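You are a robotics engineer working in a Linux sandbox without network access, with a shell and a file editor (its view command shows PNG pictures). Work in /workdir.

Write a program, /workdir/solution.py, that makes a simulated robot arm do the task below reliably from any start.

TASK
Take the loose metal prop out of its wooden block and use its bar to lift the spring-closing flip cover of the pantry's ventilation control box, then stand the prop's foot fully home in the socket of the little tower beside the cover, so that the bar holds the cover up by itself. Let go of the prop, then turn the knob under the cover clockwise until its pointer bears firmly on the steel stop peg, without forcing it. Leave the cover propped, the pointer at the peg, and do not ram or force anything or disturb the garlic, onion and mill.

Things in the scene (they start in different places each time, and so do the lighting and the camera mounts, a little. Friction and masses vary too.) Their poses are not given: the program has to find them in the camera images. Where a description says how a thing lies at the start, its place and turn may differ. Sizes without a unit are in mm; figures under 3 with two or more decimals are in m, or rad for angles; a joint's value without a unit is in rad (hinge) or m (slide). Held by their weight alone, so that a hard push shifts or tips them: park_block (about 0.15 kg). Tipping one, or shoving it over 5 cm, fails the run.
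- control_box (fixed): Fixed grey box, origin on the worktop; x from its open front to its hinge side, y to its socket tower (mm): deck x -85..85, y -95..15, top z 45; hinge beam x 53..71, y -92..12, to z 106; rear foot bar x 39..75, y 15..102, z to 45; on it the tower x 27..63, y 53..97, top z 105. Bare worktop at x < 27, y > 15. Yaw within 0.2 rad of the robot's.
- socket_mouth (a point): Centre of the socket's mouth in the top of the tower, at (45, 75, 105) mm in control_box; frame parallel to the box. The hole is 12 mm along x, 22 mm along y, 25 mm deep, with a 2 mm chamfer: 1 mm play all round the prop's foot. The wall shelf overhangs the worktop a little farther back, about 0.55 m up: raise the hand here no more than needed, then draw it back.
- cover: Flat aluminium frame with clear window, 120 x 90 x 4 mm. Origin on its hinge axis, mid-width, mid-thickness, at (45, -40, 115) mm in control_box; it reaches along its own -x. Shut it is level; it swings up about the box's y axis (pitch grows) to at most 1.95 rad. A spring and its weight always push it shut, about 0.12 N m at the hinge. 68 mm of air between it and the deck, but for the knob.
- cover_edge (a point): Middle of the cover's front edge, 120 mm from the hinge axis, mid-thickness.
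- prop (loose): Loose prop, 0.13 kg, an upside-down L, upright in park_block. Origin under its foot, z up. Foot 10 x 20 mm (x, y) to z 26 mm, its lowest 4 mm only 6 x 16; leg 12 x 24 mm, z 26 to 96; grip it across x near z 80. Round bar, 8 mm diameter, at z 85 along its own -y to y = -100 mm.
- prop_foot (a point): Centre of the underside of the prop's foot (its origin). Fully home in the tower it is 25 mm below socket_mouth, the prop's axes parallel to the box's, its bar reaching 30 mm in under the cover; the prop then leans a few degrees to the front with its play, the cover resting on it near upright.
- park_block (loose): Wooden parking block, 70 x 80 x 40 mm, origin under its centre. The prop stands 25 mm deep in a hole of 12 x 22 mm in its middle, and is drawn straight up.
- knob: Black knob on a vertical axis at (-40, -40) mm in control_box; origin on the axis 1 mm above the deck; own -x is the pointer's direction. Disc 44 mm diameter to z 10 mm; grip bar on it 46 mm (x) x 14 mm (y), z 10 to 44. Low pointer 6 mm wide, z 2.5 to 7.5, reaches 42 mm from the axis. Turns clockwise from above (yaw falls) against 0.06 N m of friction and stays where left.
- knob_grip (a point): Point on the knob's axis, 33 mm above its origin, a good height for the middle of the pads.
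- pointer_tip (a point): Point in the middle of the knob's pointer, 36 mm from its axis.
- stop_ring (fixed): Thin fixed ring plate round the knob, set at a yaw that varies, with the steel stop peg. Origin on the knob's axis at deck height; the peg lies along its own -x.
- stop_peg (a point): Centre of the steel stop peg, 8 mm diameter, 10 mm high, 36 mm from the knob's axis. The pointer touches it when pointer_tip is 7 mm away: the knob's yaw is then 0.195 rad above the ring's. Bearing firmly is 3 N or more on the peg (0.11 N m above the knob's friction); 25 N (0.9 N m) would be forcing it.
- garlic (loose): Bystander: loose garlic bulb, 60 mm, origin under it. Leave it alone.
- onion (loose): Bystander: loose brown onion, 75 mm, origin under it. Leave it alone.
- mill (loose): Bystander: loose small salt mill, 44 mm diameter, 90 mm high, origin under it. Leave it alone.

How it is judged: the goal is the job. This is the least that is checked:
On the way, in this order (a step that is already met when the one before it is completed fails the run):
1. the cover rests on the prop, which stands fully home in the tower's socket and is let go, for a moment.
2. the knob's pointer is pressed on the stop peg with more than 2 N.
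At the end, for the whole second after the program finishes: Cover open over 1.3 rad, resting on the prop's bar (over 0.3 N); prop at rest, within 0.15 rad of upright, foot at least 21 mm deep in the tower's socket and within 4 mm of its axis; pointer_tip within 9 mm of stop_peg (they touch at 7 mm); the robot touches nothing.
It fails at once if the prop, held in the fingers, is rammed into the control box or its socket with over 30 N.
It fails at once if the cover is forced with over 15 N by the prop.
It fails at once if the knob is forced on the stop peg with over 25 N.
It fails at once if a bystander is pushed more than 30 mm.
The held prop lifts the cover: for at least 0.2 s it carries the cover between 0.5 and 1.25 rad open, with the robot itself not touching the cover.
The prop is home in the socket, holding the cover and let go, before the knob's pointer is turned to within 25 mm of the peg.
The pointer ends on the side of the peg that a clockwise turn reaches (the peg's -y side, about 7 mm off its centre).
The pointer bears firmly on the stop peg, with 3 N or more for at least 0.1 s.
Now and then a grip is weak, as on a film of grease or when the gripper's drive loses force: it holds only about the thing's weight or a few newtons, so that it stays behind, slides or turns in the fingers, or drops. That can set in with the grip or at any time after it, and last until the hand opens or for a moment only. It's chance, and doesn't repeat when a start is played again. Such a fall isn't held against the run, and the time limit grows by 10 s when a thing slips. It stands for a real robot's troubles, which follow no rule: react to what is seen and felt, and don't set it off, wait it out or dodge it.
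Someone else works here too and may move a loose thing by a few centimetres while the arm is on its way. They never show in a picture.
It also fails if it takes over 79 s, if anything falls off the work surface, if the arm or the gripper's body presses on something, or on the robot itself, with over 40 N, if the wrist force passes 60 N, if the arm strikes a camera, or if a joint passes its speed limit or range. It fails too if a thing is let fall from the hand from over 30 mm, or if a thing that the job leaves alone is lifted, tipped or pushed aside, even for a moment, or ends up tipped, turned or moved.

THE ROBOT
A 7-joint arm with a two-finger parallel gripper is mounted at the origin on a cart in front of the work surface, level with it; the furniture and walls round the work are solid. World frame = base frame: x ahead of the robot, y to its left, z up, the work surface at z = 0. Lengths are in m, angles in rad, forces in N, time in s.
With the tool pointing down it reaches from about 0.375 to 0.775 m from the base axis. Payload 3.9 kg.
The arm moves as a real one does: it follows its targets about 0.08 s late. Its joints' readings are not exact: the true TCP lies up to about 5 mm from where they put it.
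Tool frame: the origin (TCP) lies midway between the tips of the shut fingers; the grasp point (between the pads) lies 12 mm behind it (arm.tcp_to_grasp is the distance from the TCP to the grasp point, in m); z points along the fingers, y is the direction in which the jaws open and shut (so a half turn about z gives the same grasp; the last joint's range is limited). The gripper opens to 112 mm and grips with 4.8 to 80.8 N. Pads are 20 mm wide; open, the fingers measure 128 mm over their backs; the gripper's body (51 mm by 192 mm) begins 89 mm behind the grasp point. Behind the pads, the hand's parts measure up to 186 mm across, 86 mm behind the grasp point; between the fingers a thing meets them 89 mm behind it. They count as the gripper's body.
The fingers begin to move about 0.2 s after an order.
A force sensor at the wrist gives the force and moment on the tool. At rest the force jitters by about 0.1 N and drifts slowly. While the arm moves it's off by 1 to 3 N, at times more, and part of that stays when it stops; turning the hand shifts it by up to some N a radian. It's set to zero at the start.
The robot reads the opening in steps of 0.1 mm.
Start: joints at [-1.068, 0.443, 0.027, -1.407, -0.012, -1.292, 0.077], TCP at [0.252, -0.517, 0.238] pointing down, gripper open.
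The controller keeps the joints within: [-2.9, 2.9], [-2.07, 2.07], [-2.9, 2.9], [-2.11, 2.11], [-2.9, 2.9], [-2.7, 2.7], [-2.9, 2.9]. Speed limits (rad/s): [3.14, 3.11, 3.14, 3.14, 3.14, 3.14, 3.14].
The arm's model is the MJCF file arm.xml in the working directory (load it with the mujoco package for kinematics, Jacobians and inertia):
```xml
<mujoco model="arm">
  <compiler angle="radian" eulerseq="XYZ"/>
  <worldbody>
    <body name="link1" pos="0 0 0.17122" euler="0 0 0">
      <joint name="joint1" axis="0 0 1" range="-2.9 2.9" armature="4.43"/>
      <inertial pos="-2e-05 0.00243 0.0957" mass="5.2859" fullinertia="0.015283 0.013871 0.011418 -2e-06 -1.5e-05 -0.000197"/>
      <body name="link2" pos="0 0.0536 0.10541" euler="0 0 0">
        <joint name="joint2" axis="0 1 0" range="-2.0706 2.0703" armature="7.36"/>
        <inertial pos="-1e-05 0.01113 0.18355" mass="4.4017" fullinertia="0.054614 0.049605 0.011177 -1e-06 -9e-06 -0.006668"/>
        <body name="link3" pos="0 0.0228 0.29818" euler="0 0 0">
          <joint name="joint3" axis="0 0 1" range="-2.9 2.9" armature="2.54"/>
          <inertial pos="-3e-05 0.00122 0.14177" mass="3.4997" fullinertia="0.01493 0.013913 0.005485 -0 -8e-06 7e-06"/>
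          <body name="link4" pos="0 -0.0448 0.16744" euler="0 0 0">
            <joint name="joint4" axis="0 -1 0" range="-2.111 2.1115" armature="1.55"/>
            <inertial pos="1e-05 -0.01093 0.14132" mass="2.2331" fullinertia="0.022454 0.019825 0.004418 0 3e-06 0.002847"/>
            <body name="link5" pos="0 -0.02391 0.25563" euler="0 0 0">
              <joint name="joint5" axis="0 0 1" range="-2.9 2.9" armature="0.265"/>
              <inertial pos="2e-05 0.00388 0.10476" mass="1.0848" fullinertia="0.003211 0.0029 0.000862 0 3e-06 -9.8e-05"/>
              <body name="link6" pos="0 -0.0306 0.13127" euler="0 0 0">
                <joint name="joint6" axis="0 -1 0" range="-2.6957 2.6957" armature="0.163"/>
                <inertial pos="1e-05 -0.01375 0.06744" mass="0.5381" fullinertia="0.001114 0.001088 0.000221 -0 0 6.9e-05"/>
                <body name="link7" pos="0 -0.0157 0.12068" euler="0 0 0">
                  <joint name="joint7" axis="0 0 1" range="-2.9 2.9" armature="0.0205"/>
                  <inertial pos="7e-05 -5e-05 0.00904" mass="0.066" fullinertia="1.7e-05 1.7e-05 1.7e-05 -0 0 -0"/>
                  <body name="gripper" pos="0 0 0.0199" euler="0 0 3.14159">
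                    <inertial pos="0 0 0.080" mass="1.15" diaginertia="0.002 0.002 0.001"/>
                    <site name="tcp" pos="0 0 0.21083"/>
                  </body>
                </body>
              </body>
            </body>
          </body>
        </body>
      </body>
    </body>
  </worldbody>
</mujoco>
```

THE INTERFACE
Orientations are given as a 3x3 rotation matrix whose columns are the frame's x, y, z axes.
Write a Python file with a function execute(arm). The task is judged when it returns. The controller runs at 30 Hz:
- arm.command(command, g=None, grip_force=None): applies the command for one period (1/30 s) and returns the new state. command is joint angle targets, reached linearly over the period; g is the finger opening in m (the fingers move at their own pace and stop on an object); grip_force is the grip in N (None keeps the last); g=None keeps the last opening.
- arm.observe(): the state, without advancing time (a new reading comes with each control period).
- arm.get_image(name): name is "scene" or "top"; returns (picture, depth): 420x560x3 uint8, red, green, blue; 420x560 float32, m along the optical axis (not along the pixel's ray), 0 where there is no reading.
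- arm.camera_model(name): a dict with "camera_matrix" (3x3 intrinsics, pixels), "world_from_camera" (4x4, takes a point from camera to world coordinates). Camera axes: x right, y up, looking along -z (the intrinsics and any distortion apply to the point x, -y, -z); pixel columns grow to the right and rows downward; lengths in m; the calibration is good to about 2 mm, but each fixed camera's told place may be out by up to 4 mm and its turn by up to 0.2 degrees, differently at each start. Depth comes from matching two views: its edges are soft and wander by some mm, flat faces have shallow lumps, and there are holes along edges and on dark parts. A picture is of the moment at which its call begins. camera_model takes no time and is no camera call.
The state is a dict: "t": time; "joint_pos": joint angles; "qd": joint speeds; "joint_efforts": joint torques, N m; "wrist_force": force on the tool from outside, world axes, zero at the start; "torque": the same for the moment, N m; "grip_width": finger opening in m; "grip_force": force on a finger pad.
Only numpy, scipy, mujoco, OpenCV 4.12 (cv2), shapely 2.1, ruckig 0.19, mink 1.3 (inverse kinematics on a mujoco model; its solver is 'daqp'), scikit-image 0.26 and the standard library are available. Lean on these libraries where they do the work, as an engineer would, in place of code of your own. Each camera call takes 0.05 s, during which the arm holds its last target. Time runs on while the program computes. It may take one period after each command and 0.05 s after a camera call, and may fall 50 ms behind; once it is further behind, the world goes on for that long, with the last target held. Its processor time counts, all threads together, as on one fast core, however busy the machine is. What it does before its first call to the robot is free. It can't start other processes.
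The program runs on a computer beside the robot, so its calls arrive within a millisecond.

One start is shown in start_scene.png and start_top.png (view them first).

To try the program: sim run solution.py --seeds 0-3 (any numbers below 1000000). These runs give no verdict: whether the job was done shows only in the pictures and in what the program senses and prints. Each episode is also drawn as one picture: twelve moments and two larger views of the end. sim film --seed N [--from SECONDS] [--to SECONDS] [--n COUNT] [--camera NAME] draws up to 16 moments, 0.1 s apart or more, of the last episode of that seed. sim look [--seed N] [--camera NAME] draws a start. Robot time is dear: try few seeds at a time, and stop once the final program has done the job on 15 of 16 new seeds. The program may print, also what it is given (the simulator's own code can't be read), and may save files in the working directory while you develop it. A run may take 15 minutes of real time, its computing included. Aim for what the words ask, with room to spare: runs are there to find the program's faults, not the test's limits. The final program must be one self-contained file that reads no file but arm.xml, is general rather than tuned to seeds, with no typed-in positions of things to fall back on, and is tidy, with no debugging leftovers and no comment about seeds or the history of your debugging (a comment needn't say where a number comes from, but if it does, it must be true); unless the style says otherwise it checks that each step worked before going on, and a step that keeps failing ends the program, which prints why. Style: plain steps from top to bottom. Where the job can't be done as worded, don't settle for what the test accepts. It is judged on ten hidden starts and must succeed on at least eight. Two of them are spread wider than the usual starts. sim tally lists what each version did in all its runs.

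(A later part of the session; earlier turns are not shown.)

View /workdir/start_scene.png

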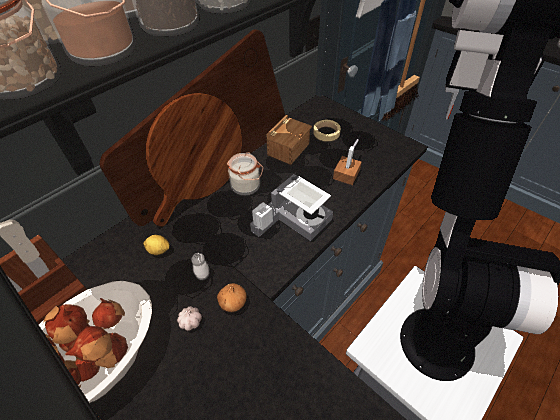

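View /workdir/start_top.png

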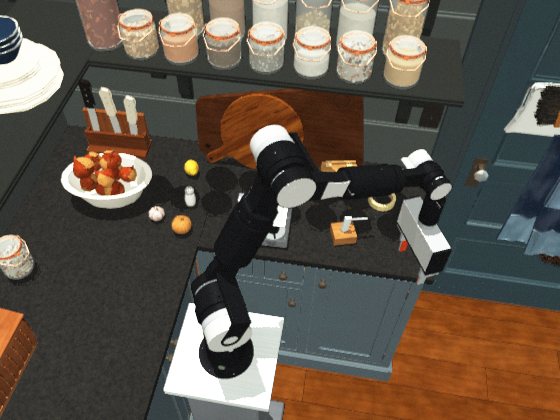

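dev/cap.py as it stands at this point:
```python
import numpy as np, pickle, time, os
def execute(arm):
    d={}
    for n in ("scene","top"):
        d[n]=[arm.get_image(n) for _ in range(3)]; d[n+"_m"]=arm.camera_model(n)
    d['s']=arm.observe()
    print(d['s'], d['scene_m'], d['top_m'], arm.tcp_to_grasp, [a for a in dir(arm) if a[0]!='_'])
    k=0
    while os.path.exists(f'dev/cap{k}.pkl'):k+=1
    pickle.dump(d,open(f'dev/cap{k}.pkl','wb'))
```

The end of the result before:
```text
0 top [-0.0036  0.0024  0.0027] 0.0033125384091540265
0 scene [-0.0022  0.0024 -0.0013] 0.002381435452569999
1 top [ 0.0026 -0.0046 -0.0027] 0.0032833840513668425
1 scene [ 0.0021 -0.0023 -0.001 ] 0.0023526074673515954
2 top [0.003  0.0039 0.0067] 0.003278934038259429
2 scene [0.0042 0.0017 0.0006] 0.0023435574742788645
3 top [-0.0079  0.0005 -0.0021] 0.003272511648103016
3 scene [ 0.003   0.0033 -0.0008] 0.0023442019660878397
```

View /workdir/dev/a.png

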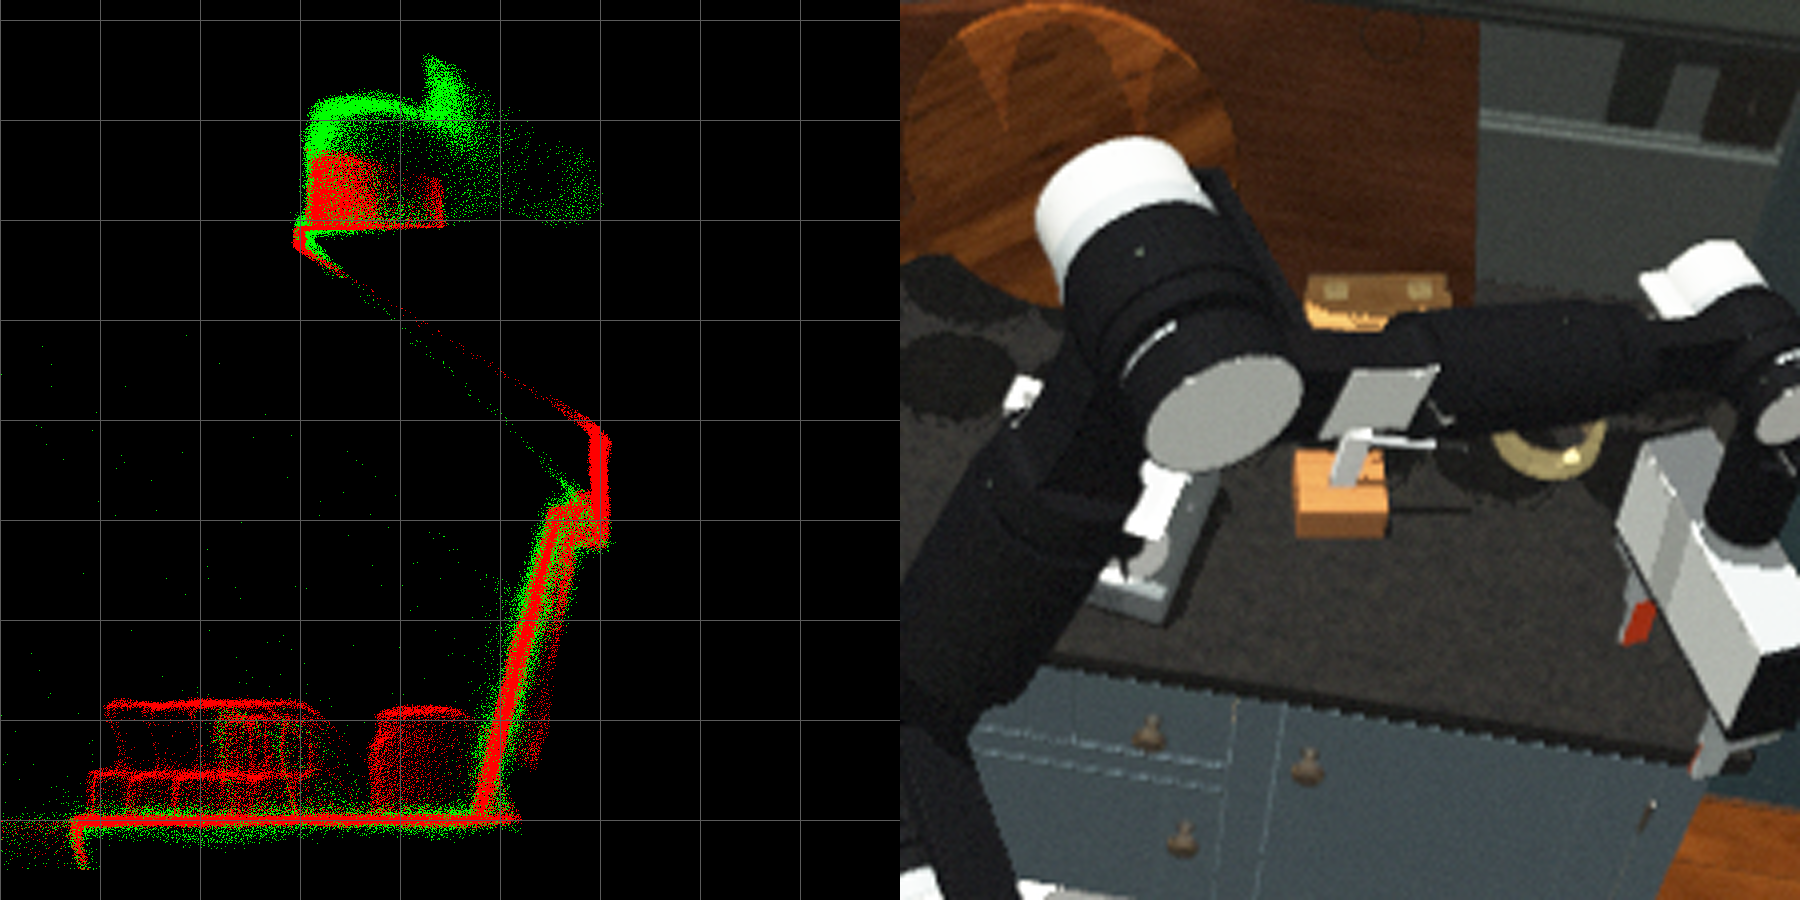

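```bash
cd /workdir; cat > dev/per.py <<'E'
import numpy as np, cv2, itertools
from scipy.spatial.transform import Rotation
MM=1e-3
def pose(x=0., y=0., z=0., yaw=0., roll=0., pitch=0.):
    """4x4 pose, or a stack of them if the arguments are arrays."""
    x, y, z, yaw, roll, pitch = np.broadcast_arrays(x, y, z, yaw, roll, pitch)
    T = np.zeros(x.shape + (4, 4))
    T[..., :3, :3] = Rotation.from_euler("ZYX", np.stack([yaw, pitch, roll], -1)).as_matrix()
    T[..., :, 3] = np.stack([x, y, z, np.ones(x.shape)], -1)
    return T
def apply(T, p):
    return np.asarray(p) @ np.swapaxes(T[..., :3, :3], -1, -2) + T[..., None, :3, 3] if T.ndim>2 else np.asarray(p)@T[:3,:3].T+T[:3,3]
def cuboids(*rows): return np.array(rows,float).reshape(-1,3,2)*MM
BOX=cuboids((-85,85,-95,15,0,45),(53,71,-92,12,45,106),(39,75,15,102,0,45),(27,63,53,97,45,105))
COVER=cuboids((-75,45,-85,5,113,117))
BLOCK=cuboids((-35,35,-40,40,0,40))
PROP=cuboids((-5,5,-10,10,2,26),(-6,6,-12,12,26,96),(-3,3,-100,-12,82,88))
class View:
    def __init__(s,im,de,m,fix=np.eye(4)):
        s.im=im;s.depth=de;s.K=m['camera_matrix'];s.T=fix@m['world_from_camera']@np.diag([1,-1,-1,1.])
        s.Ti=np.linalg.inv(s.T)
        v,u=np.indices(de.shape)
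        s.cloud=apply(s.T,np.stack([(u-s.K[0,2])/s.K[0,0]*de,(v-s.K[1,2])/s.K[1,1]*de,de],-1))
        g=cv2.GaussianBlur(np.sqrt(im.astype('f4')),(0,0),.6)
        s.gx=cv2.Sobel(g,cv2.CV_32F,1,0,ksize=3)/8;s.gy=cv2.Sobel(g,cv2.CV_32F,0,1,ksize=3)/8
    def project(s,p):
        c=apply(s.Ti,p); return (c[...,:2]/c[...,2:]*s.K[0,0]+s.K[:2,2]).astype('f4')
def level(view):
    p=view.cloud[view.depth>0]; p=p[(abs(p[:,2])<.015)&(p[:,0]>.39)&(p[:,0]<.72)&(abs(p[:,1])<.5)]
    A=np.c_[p[:,:2],np.ones(len(p))];g=np.ones(len(p),bool)
    for _ in range(4):
        c=np.linalg.lstsq(A[g],p[g,2])[0]; g=abs(A@c-p[:,2])<.005
    return pose(z=-c[2],pitch=c[0],roll=-c[1])
def blocked(p,eye,solids):
    d=(eye-p)[:,None,:,None]; t=(solids[None]+np.array([2e-4,-2e-4])-p[:,None,:,None])/d
    return (np.maximum(t.min(-1).max(-1),0)<t.max(-1).min(-1)).any(1)
def edges(solids,step=.003):
    P=[];D=[]
    for b in solids:
        for a in range(3):
            n=max(2,int((b[a,1]-b[a,0])/step)); along=b[a,0]+(np.arange(n)+.5)/n*(b[a,1]-b[a,0])
            o=[i for i in range(3) if i!=a]
            for u,v in itertools.product(b[o[0]],b[o[1]]):
                p=np.zeros((n,3));p[:,a]=along;p[:,o]=u,v;P.append(p);D.append(np.tile(np.eye(3)[a],(n,1)))
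    return np.vstack(P),np.vstack(D)
def visible(view,T,solids,others=None):
    p,d=edges(solids); eye=apply(np.linalg.inv(T),view.T[:3,3])
    ok=~blocked(p,eye,solids if others is None else np.vstack([solids,others]))
    return p[ok],d[ok]
def edge_score(view,Ts,p,d):
    uv=view.project(apply(Ts,p)); t=view.project(apply(Ts,p+d*.002))-uv
    t/=np.linalg.norm(t,axis=-1,keepdims=True)+1e-9
    gx=cv2.remap(view.gx,uv,None,cv2.INTER_LINEAR);gy=cv2.remap(view.gy,uv,None,cv2.INTER_LINEAR)
    across=np.linalg.norm(gx*t[...,1:]-gy*t[...,:1],axis=-1); along=np.linalg.norm(gx*t[...,:1]+gy*t[...,1:],axis=-1)
    g=np.maximum(across-along,0)
    return (g/(g+1.5)).mean(-1)
def refine(score,spread,n=150,rounds=7):
    rng=np.random.default_rng(0); mean=np.zeros(len(spread));cov=np.diag(np.square(spread))
    for _ in range(rounds):
        x=rng.multivariate_normal(mean,cov,n);s=score(x);top=x[np.argsort(-s)[:n//10]]
        mean=top[:n//30].mean(0);cov=np.cov(top.T)*1.2+cov*.05
    return mean,score(mean[None])[0]
CELL=.003;X0,Y0=.3,-.62;NX,NY=160,340
def height_map(view):
    p=view.cloud[view.depth>0];p=p[(p[:,2]>-.02)&(p[:,2]<.16)]
    i=((p[:,:2]-[X0,Y0])/CELL).astype(int);ok=(i>=0).all(1)&(i<[NX,NY]).all(1)
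    H=np.full((NX,NY),-1,'f4');np.maximum.at(H,tuple(i[ok].T),p[ok,2]);return H
def match(H,solids,yaws,R):
    g=np.stack(np.meshgrid(*[np.arange(-R,R+1)*CELL]*2,indexing='ij'),-1);best=(-1e9,)
    levels=np.unique(np.r_[0,solids[:,2,1]])
    layers=[np.pad(np.where(H<-.5,0,np.where(abs(H-z)<.008,1,-1 if z>0 else -.5)).astype('f4'),R) for z in levels]
    for yaw in yaws:
        q=g@pose(yaw=yaw)[:2,:2];h=np.zeros(g.shape[:2]);near=np.zeros(h.shape,bool)
        for b in solids:
            out=np.maximum(b[:2,0]-q,q-b[:2,1]).max(-1);h=np.maximum(h,(out<0)*b[2,1]);near|=out<.018
        s=sum(cv2.matchTemplate(L,((h==z)&near).astype('f4'),cv2.TM_CCORR) for L,z in zip(layers,levels))/near.sum()
        i,j=np.unravel_index(s.argmax(),s.shape)
        best=max(best,(s[i,j],X0+(i+.5)*CELL,Y0+(j+.5)*CELL,yaw))
    return pose(best[1],best[2],0,best[3]),best[0]
def fit_flat(view,T,solids,spread=(.004,.004,.04)):
    p,d=visible(view,T,solids);mk=lambda x:T@pose(x[...,0],x[...,1],0,x[...,2])
    x,s=refine(lambda x:edge_score(view,mk(x),p,d),spread);return mk(x),s
def xyy(T):return np.array([T[0,3]*1e3,T[1,3]*1e3,np.arctan2(T[1,0],T[0,0])]).round(3)
def draw(view,items,c,R=45,S=5):
    u,v=view.project(np.array(c)).astype(int); im=cv2.getRectSubPix(view.im[...,::-1].copy(),(2*R+1,2*R+1),(float(u),float(v)))
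    im=cv2.resize(im,None,fx=S,fy=S,interpolation=cv2.INTER_CUBIC)
    for T,sol in items:
        for q in view.project(apply(T,visible(view,T,sol)[0])):
            cv2.circle(im,(int((q[0]-u+R+.5)*S),int((q[1]-v+R+.5)*S)),0,(0,255,0),-1)
            cv2.circle(im,(int((q[0]-u+R+.5)*S)+1,int((q[1]-v+R+.5)*S)),0,(0,255,0),-1)
    return im
if __name__=="__main__":
    import pickle,time
    A=[];B=[]
    for k in range(8):
        d=pickle.load(open(f'dev/cap{k}.pkl','rb'))
        fix=level(View(*d['scene'][0],d['scene_m']))
        for j in range(2):
            t=time.process_time()
            v=View(*d['scene'][j],d['scene_m'],fix);H=height_map(v)
            sol=np.vstack([BOX,COVER]);T0,s0=match(H,sol,np.arange(-.42,.43,.06),52);T,s=fit_flat(v,T0,sol)
            B0,b0=match(H,BLOCK,np.arange(-1.5,1.6,.1),26);sb=np.vstack([BLOCK,PROP+np.array([[0],[0],[.015]])]);Bk,b=fit_flat(v,B0,BLOCK,(.004,.004,.1))
            print(k,xyy(T0),round(s0,2),xyy(T),round(s,2),'|',xyy(B0),round(b0,2),xyy(Bk),round(b,2),round(time.process_time()-t,2))
        A.append(draw(v,[(T,sol)],apply(T,[0,0,.06])));B.append(draw(v,[(Bk,sb)],apply(Bk,[0,-.02,.06]),28,8))
    for n,A in(('a',A),('b',B)):cv2.imwrite(f'dev/{n}.png',np.vstack([np.hstack(A[:4]),np.hstack(A[4:])]))
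E
python dev/per.py
```

View /workdir/dev/a.png

View /workdir/dev/b.png

```text
0 [ 5.085e+02 -4.550e+01 -1.800e-01] 0.28 [ 5.11214e+02 -4.52890e+01 -1.82000e-01] 0.46 | [460.5 374.5  -0.8] 0.28 [460.182 384.655  -0.658] 0.14 0.44
0 [ 5.085e+02 -4.550e+01 -1.800e-01] 0.28 [ 5.11015e+02 -4.52660e+01 -1.82000e-01] 0.46 | [463.5 368.5   0.8] 0.3 [465.216 379.046   0.711] 0.13 0.44
1 [5.565e+02 2.650e+01 6.000e-02] 0.27 [5.56815e+02 2.78630e+01 1.70000e-02] 0.47 | [460.5 260.5   0.8] 0.36 [477.351 259.355   1.06 ] 0.19 0.46
1 [5.565e+02 2.650e+01 6.000e-02] 0.27 [5.5677e+02 2.7847e+01 1.7000e-02] 0.47 | [463.5 260.5   0.8] 0.37 [467.445 265.857   1.14 ] 0.16 0.45
2 [ 4.815e+02  2.650e+01 -1.200e-01] 0.29 [ 4.80854e+02  2.80900e+01 -1.53000e-01] 0.49 | [583.5 296.5  -1.1] 0.34 [580.103 304.731  -1.025] 0.13 0.44
2 [ 4.815e+02  2.650e+01 -1.200e-01] 0.29 [ 4.80613e+02  2.81020e+01 -1.54000e-01] 0.49 | [589.5 296.5   0.7] 0.33 [600.457 293.77    1.001] 0.15 0.46
3 [5.145e+02 2.950e+01 1.800e-01] 0.29 [5.12833e+02 2.76770e+01 1.65000e-01] 0.45 | [454.5 251.5   1.1] 0.36 [447.018 246.406   1.251] 0.17 0.45
3 [5.145e+02 2.950e+01 1.800e-01] 0.27 [5.12858e+02 2.77720e+01 1.62000e-01] 0.45 | [451.5 248.5   0.8] 0.34 [451.683 252.323   0.576] 0.18 0.45
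4 [ 5.415e+02  2.050e+01 -1.200e-01] 0.27 [ 5.42619e+02  2.22510e+01 -1.64000e-01] 0.46 | [466.5 254.5  -0.8] 0.32 [480.277 252.336  -0.637] 0.17 0.43
4 [ 5.415e+02  2.350e+01 -1.200e-01] 0.27 [ 5.42509e+02  2.23970e+01 -1.63000e-01] 0.46 | [466.5 257.5   0.8] 0.3 [471.254 258.369   1.107] 0.16 0.42
5 [ 5.475e+02  5.350e+01 -6.000e-02] 0.27 [ 5.46799e+02  5.48060e+01 -7.90000e-02] 0.47 | [469.5 383.5  -0.8] 0.27 [453.381 403.37   -0.608] 0.18 0.4
5 [ 5.475e+02  5.650e+01 -6.000e-02] 0.28 [ 5.46728e+02  5.48200e+01 -7.90000e-02] 0.47 | [ 4.695e+02  3.925e+02 -3.000e-01] 0.23 [ 4.68908e+02  3.90221e+02 -1.28000e-01] 0.13 0.4
6 [529.5  29.5   0. ] 0.27 [ 5.27823e+02  2.91790e+01 -4.60000e-02] 0.45 | [445.5 263.5   0.8] 0.36 [448.604 275.702   1.227] 0.16 0.4
6 [529.5  32.5   0. ] 0.27 [ 5.27849e+02  2.96110e+01 -5.70000e-02] 0.45 | [448.5 263.5   0.8] 0.38 [460.982 263.153   1.012] 0.16 0.42
7 [ 5.295e+02  2.950e+01 -1.200e-01] 0.29 [ 5.31021e+02  3.02230e+01 -1.12000e-01] 0.47 | [463.5 368.5   0.8] 0.29 [476.07  377.152   1.331] 0.16 0.42
7 [ 5.295e+02  2.950e+01 -1.200e-01] 0.28 [ 5.31002e+02  3.02140e+01 -1.12000e-01] 0.47 | [460.5 368.5   0.8] 0.29 [479.901 376.875   1.347] 0.16 0.42
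```

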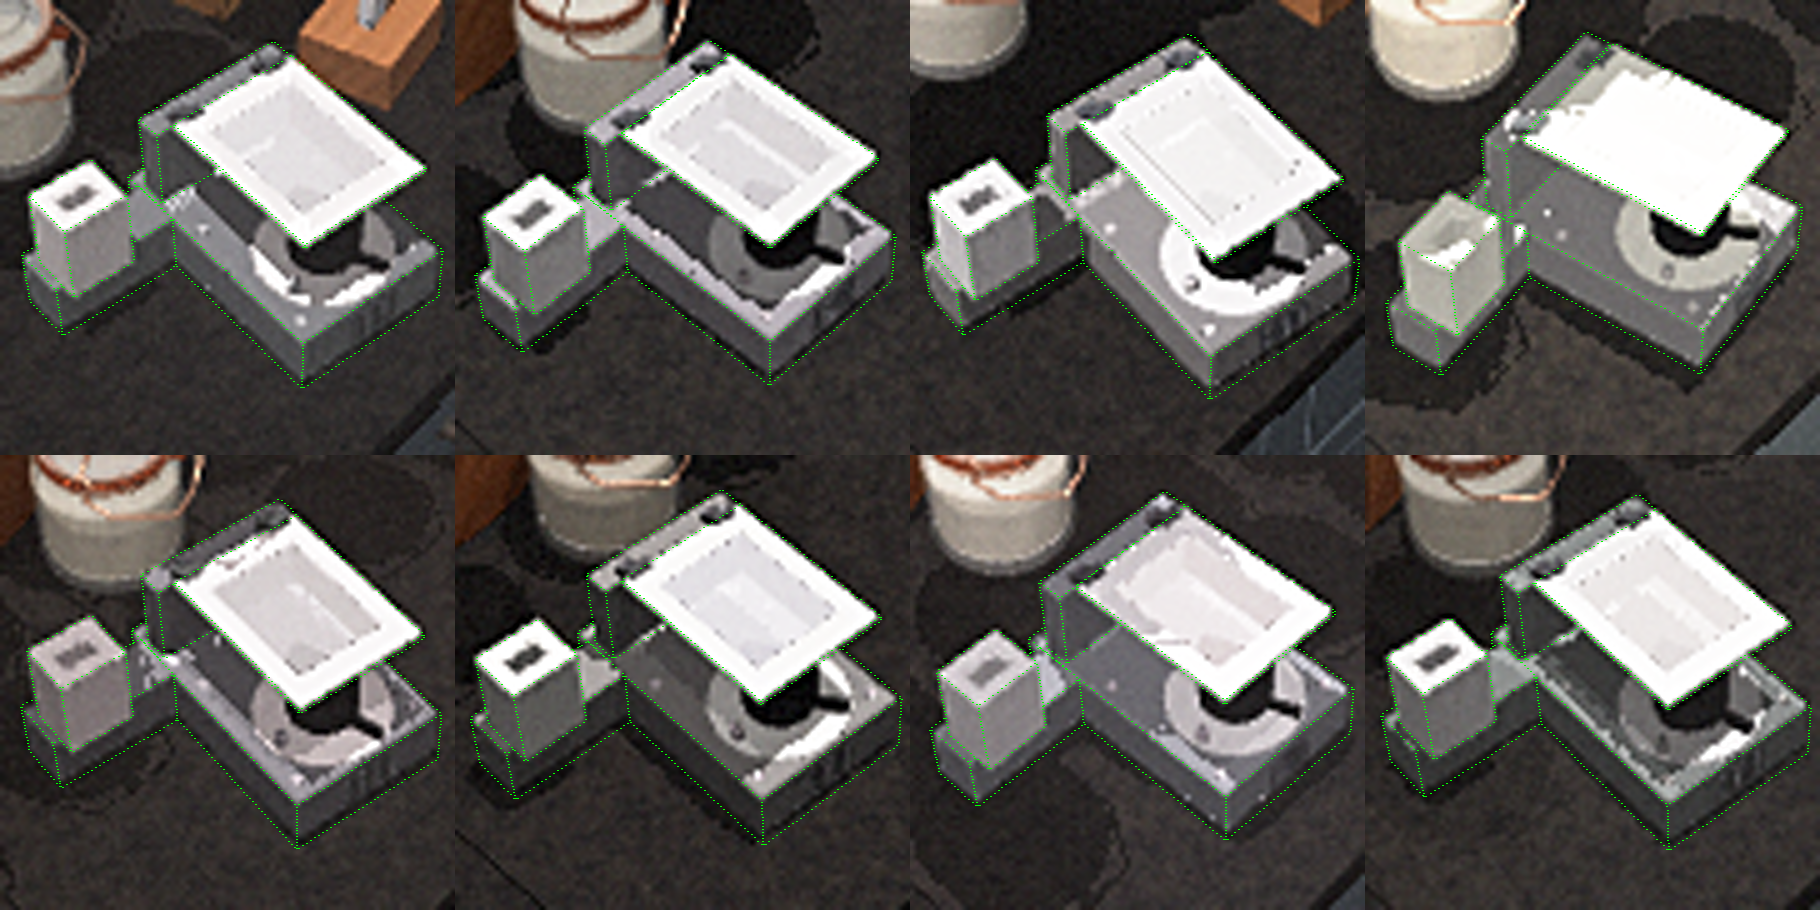

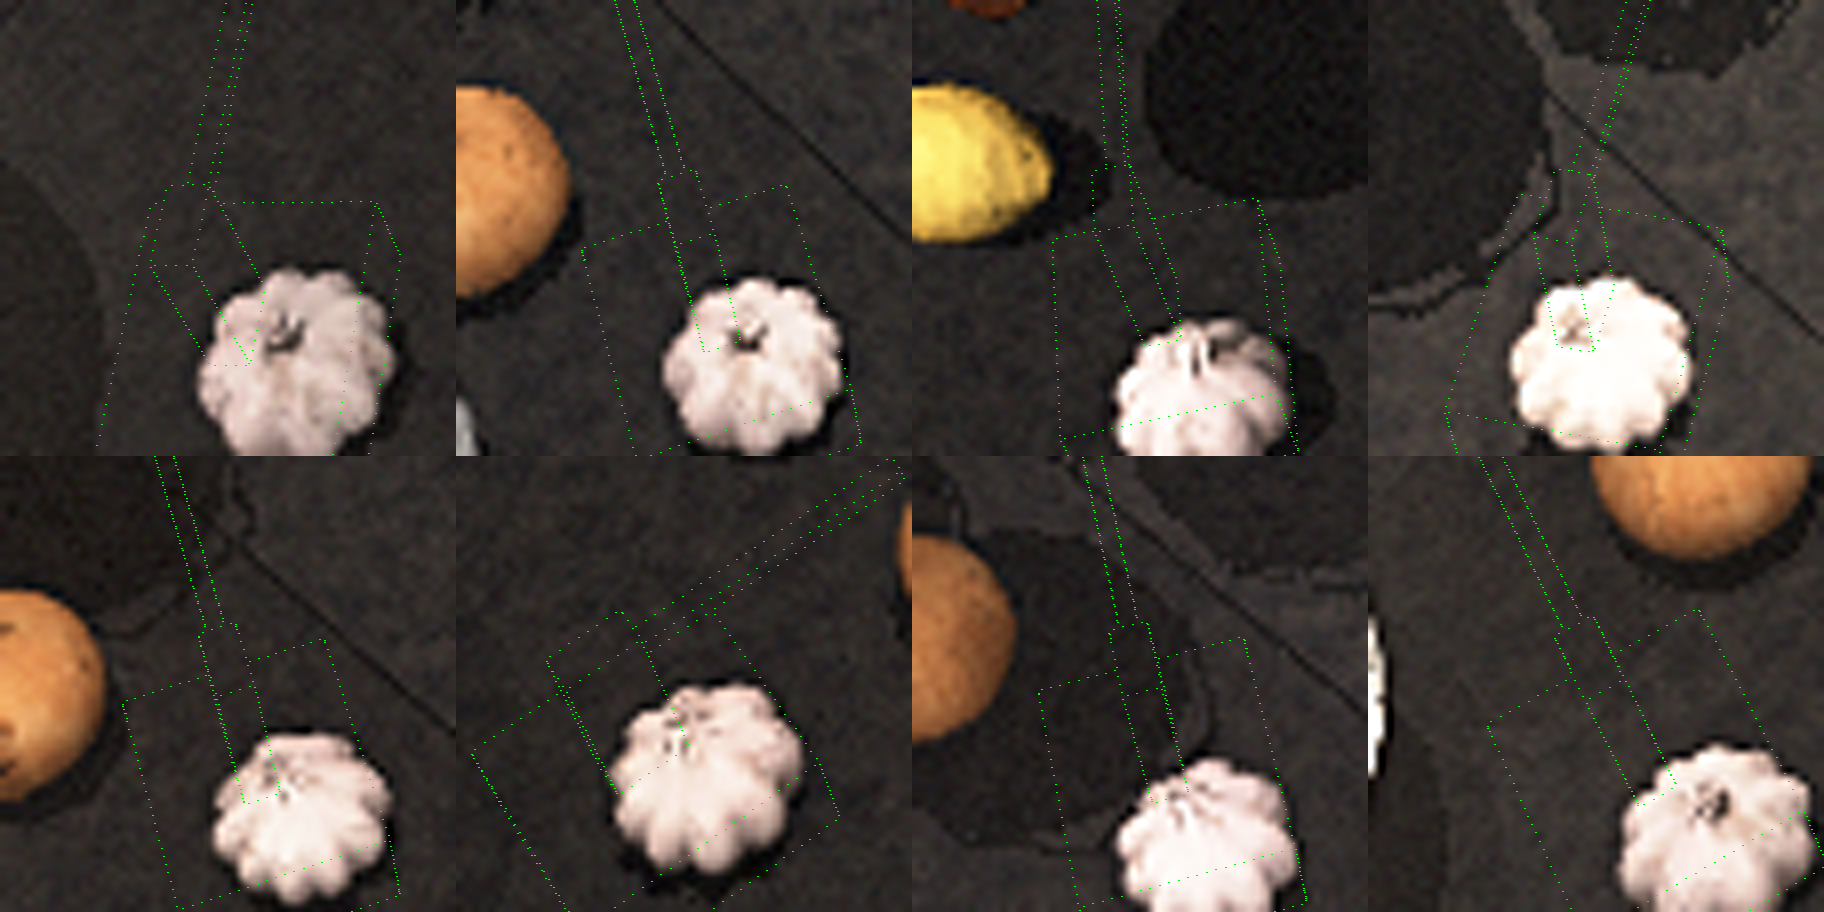

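```bash
cd /workdir; python - <<'E'
s=open('dev/per.py').read()
s=s[:s.index('if __name__')]+'''
def wood_mask(view):
    h,sa,_=cv2.split(cv2.cvtColor(view.im,cv2.COLOR_RGB2HSV));return (h>3)&(h<25)&(sa>70)
def find_block(view):
    p=view.cloud[wood_mask(view)&(abs(view.cloud[...,2]-.04)<.007)&(view.depth>0)]
    p=p[(p[:,0]>.33)&(p[:,0]<.74)&(abs(p[:,1])<.62)]
    from scipy.spatial import cKDTree
    tr=cKDTree(p[:,:2]); c=p[tr.query_ball_point(p[:,:2],.04,return_length=True).argmax(),:2]
    for _ in range(3):
        q=p[np.linalg.norm(p[:,:2]-c,axis=1)<.062,:2];c=q.mean(0)
    (x,y),wh,a=cv2.minAreaRect((q*1e3).astype('f4'));print(len(q),np.round(wh))
    sb=np.vstack([BLOCK,PROP+np.array([[0],[0],[.015]])])
    fits=[fit_flat(view,pose(x*MM,y*MM,0,np.radians(a)+k*np.pi/2),BLOCK,(.003,.003,.08)) for k in range(2)]
    print([round(f[1],2) for f in fits])
    T=max(fits,key=lambda f:f[1])[0]
    out=[]
    for k in (0,np.pi):
        P=T@pose(z=.015,yaw=k);p,d=visible(view,P,PROP,BLOCK-np.array([[0],[0],[.015]]))
        mk=lambda x:P@pose(z=.012)@pose(x[...,0],x[...,1],0,x[...,2],x[...,3],x[...,4])@pose(z=-.012)
        x,s=refine(lambda x:edge_score(view,mk(x),p,d),(.001,.001,.05,.05,.04));out.append((s,mk(x),x))
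    print([round(f[0],2) for f in out],(max(out,key=lambda f:f[0])[2]*[1e3,1e3,1,1,1]).round(3))
    return T,max(out,key=lambda f:f[0])[1]
if __name__=="__main__":
    import pickle,time
    np.set_printoptions(suppress=True)
    B=[]
    for k in range(8):
        d=pickle.load(open(f'dev/cap{k}.pkl','rb'))
        for n in ('scene','top'):
            fix=level(View(*d[n][0],d[n+'_m']))
            v=View(*d[n][1],d[n+'_m'],fix)
            T,P=find_block(v);print('   ',k,n,xyy(T),xyy(P))
            B.append(draw(v,[(T,BLOCK),(P,PROP)],apply(P,[0,-.025,.04]),28,8))
    cv2.imwrite(f'dev/b.png',np.vstack([np.hstack(B[i:i+4]) for i in range(0,16,4)]))
'''
open('dev/per.py','w').write(s)
E
python dev/per.py
```

View /workdir/dev/b.png

```text
243 [66. 87.]
[np.float32(0.48), np.float32(0.32)]
[np.float32(0.55), np.float32(0.51)] [ 0.577  2.046  0.017  0.109 -0.016]
    0 scene [ 574.859 -264.092    0.169] [ 575.023 -260.661    0.186]
165 [69. 80.]
[np.float32(0.53), np.float32(0.39)]
[np.float32(0.44), np.float32(0.36)] [ 6.41  -1.707 -0.01   0.07  -0.105]
    0 top [ 581.756 -264.007    0.163] [ 589.473 -263.625    0.153]
273 [87. 71.]
[np.float32(0.31), np.float32(0.45)]
[np.float32(0.4), np.float32(0.47)] [-1.936  4.392  0.06   0.165  0.004]
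    1 scene [ 514.455 -260.17     2.995] [ 513.303 -253.579   -0.087]
161 [77. 71.]
[np.float32(0.37), np.float32(0.48)]
[np.float32(0.26), np.float32(0.38)] [ 2.356  0.736 -0.032  0.107 -0.037]
    1 top [ 512.456 -260.773    3.02 ] [ 515.514 -259.135   -0.153]
273 [74. 78.]
[np.float32(0.5), np.float32(0.32)]
[np.float32(0.58), np.float32(0.47)] [-3.366  3.587  0.068  0.131  0.015]
    2 scene [ 578.173 -249.227   -0.013] [ 574.583 -244.04     0.055]
151 [69. 87.]
[np.float32(0.5), np.float32(0.31)]
[np.float32(0.42), np.float32(0.28)] [ 3.496  0.267  0.015  0.102 -0.076]
    2 top [ 583.439 -257.671    0.013] [ 587.798 -256.108    0.028]
261 [63. 83.]
[np.float32(0.58), np.float32(0.41)]
[np.float32(0.54), np.float32(0.46)] [-0.059  5.45   0.005  0.161 -0.023]
    3 scene [ 499.408 -247.745    0.322] [ 497.263 -240.68     0.327]
169 [70. 73.]
[np.float32(0.53), np.float32(0.4)]
[np.float32(0.45), np.float32(0.35)] [ 3.299 -2.381 -0.026  0.067 -0.065]
    3 top [ 495.147 -244.812    0.285] [ 499.528 -245.191    0.259]
331 [70. 82.]
[np.float32(0.5), np.float32(0.3)]
[np.float32(0.48), np.float32(0.43)] [-0.728  1.849  0.001  0.121  0.002]
    4 scene [ 428.722 -155.198    0.078] [ 427.716 -151.973    0.079]
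188 [67. 77.]
[np.float32(0.4), np.float32(0.54)]
[np.float32(0.31), np.float32(0.4)] [ 1.732 -0.24  -0.041  0.087  0.002]
    4 top [ 425.064 -159.681   -3.074] [ 426.755 -158.757    0.027]
243 [80. 76.]
[np.float32(0.32), np.float32(0.46)]
[np.float32(0.34), np.float32(0.43)] [-1.011  1.975  0.031  0.113 -0.021]
    5 scene [ 524.118 -353.004    2.837] [ 524.35  -349.584   -0.274]
120 [65. 70.]
[np.float32(0.36), np.float32(0.47)]
[np.float32(0.29), np.float32(0.42)] [ 0.777  1.26  -0.036  0.108 -0.011]
    5 top [ 523.816 -359.336    2.866] [ 525.425 -357.148   -0.312]
278 [83. 74.]
[np.float32(0.37), np.float32(0.54)]
[np.float32(0.46), np.float32(0.48)] [-0.943  2.316  0.011  0.146 -0.008]
    6 scene [ 434.336 -332.17    -3.137] [ 433.452 -328.116    0.016]
141 [59. 81.]
[np.float32(0.4), np.float32(0.53)]
[np.float32(0.32), np.float32(0.41)] [-0.149  1.534  0.009  0.088 -0.024]
    6 top [ 437.619 -338.481    3.117] [ 437.816 -335.892   -0.016]
231 [83. 74.]
[np.float32(0.3), np.float32(0.41)]
[np.float32(0.26), np.float32(0.41)] [-0.824  2.565 -0.044  0.092  0.033]
    7 scene [ 529.338 -391.278    2.79 ] [ 529.511 -387.415   -0.395]
127 [78. 71.]
[np.float32(0.36), np.float32(0.46)]
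[np.float32(0.29), np.float32(0.42)] [ 1.03   0.074 -0.028  0.107  0.016]
    7 top [ 538.415 -388.58     2.811] [ 539.681 -387.575   -0.358]
```

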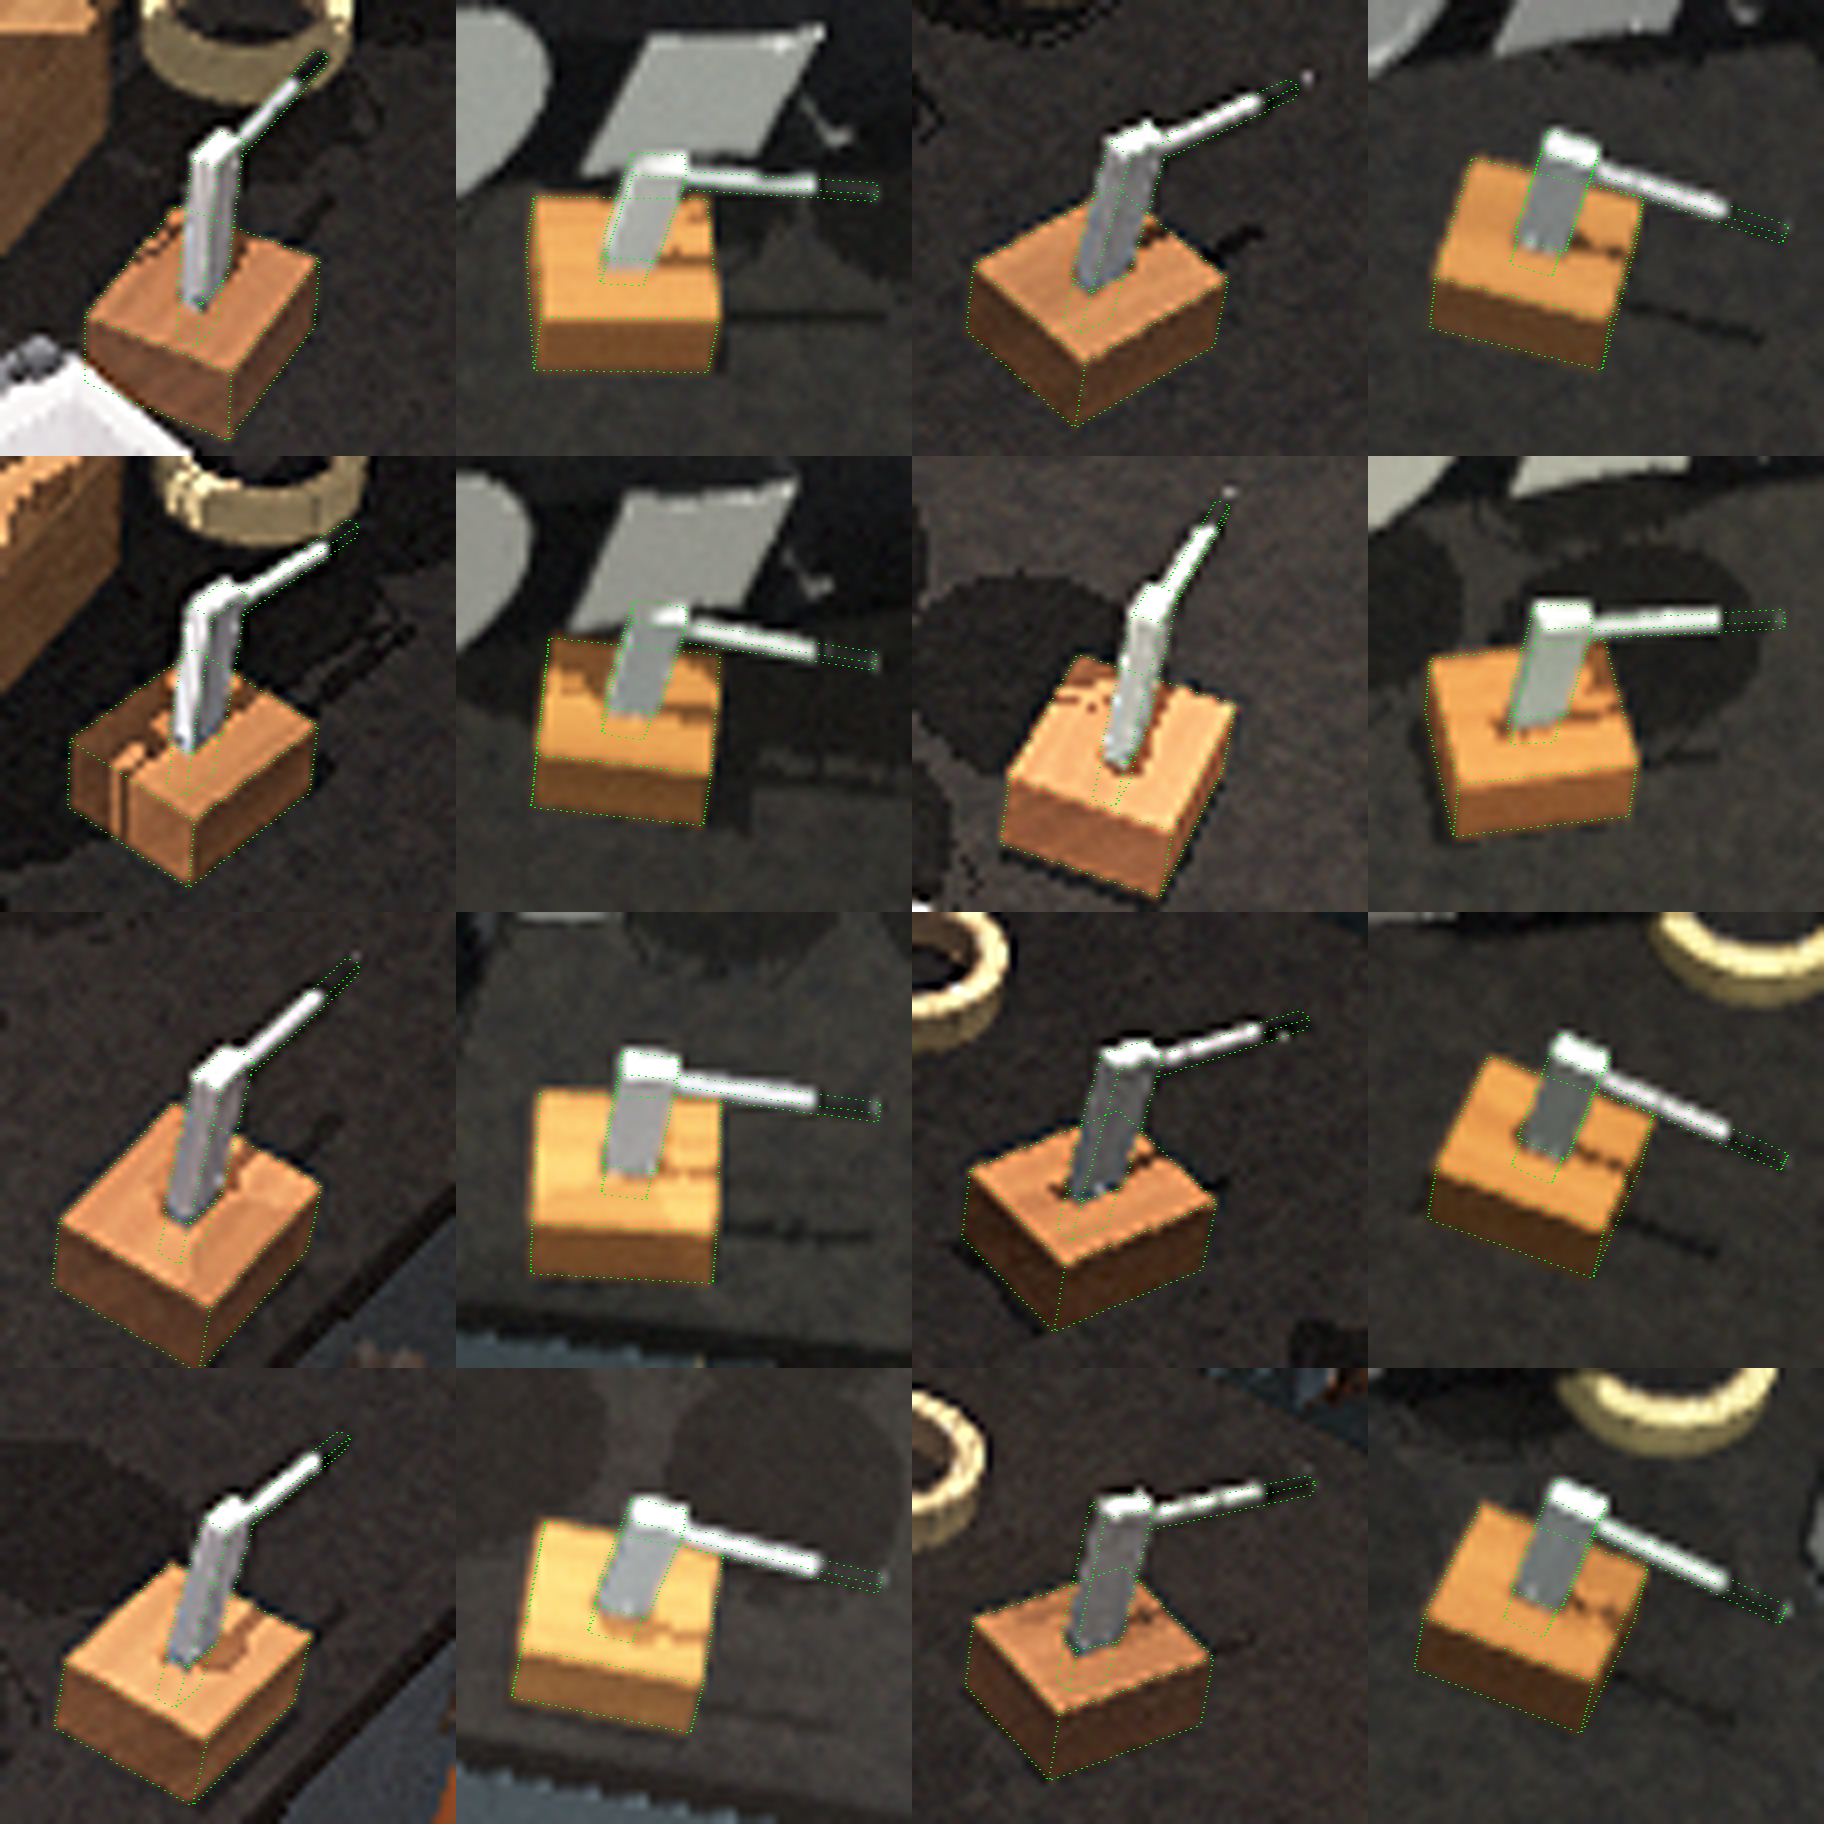

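```bash
cd /workdir; cat > dev/kn.py <<'E'
from per import *
import pickle,mujoco
np.set_printoptions(suppress=True,precision=3)
m=mujoco.MjModel.from_xml_path('arm.xml');d=mujoco.MjData(m);d.qpos[:]=[-1.068, 0.443, 0.027, -1.407, -0.012, -1.292, 0.077];mujoco.mj_forward(m,d)
print(d.site_xpos,d.site_xmat.reshape(3,3),d.xpos)
A=[]
for k in range(8):
    d=pickle.load(open(f'dev/cap{k}.pkl','rb'))
    fix=level(View(*d['scene'][0],d['scene_m']))
    v=View(*d['scene'][0],d['scene_m'],fix);H=height_map(v)
    sol=np.vstack([BOX,COVER]);T0,s0=match(H,sol,np.arange(-.42,.43,.06),52);T,s=fit_flat(v,T0,sol)
    g=np.stack(np.meshgrid(np.arange(60,-60,-.3),np.arange(60,-60,-.3),[53],indexing='ij'),-1)[:,:,0]*MM+[-.04,-.04,0]
    im=np.mean([a[0] for a in d['scene']],0).astype('u1')
    I=cv2.remap(im[...,::-1].copy(),v.project(apply(T,g)),None,cv2.INTER_CUBIC);cv2.circle(I,(200,200),120,(0,255,0));A.append(I)
cv2.imwrite(f'dev/a.png',np.vstack([np.hstack(A[:4]),np.hstack(A[4:])]))
E
python dev/kn.py
```

View /workdir/dev/a.png

```text
[[ 0.252 -0.517  0.239]] [[ 0.438 -0.899 -0.   ]
 [-0.899 -0.438  0.   ]
 [-0.    -0.    -1.   ]] [[ 0.     0.     0.   ]
 [ 0.     0.     0.171]
 [ 0.047  0.026  0.277]
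 [ 0.129 -0.075  0.546]
 [ 0.124 -0.161  0.697]
 [ 0.228 -0.385  0.626]
 [ 0.266 -0.509  0.59 ]
 [ 0.252 -0.517  0.469]
 [ 0.252 -0.517  0.449]]
```

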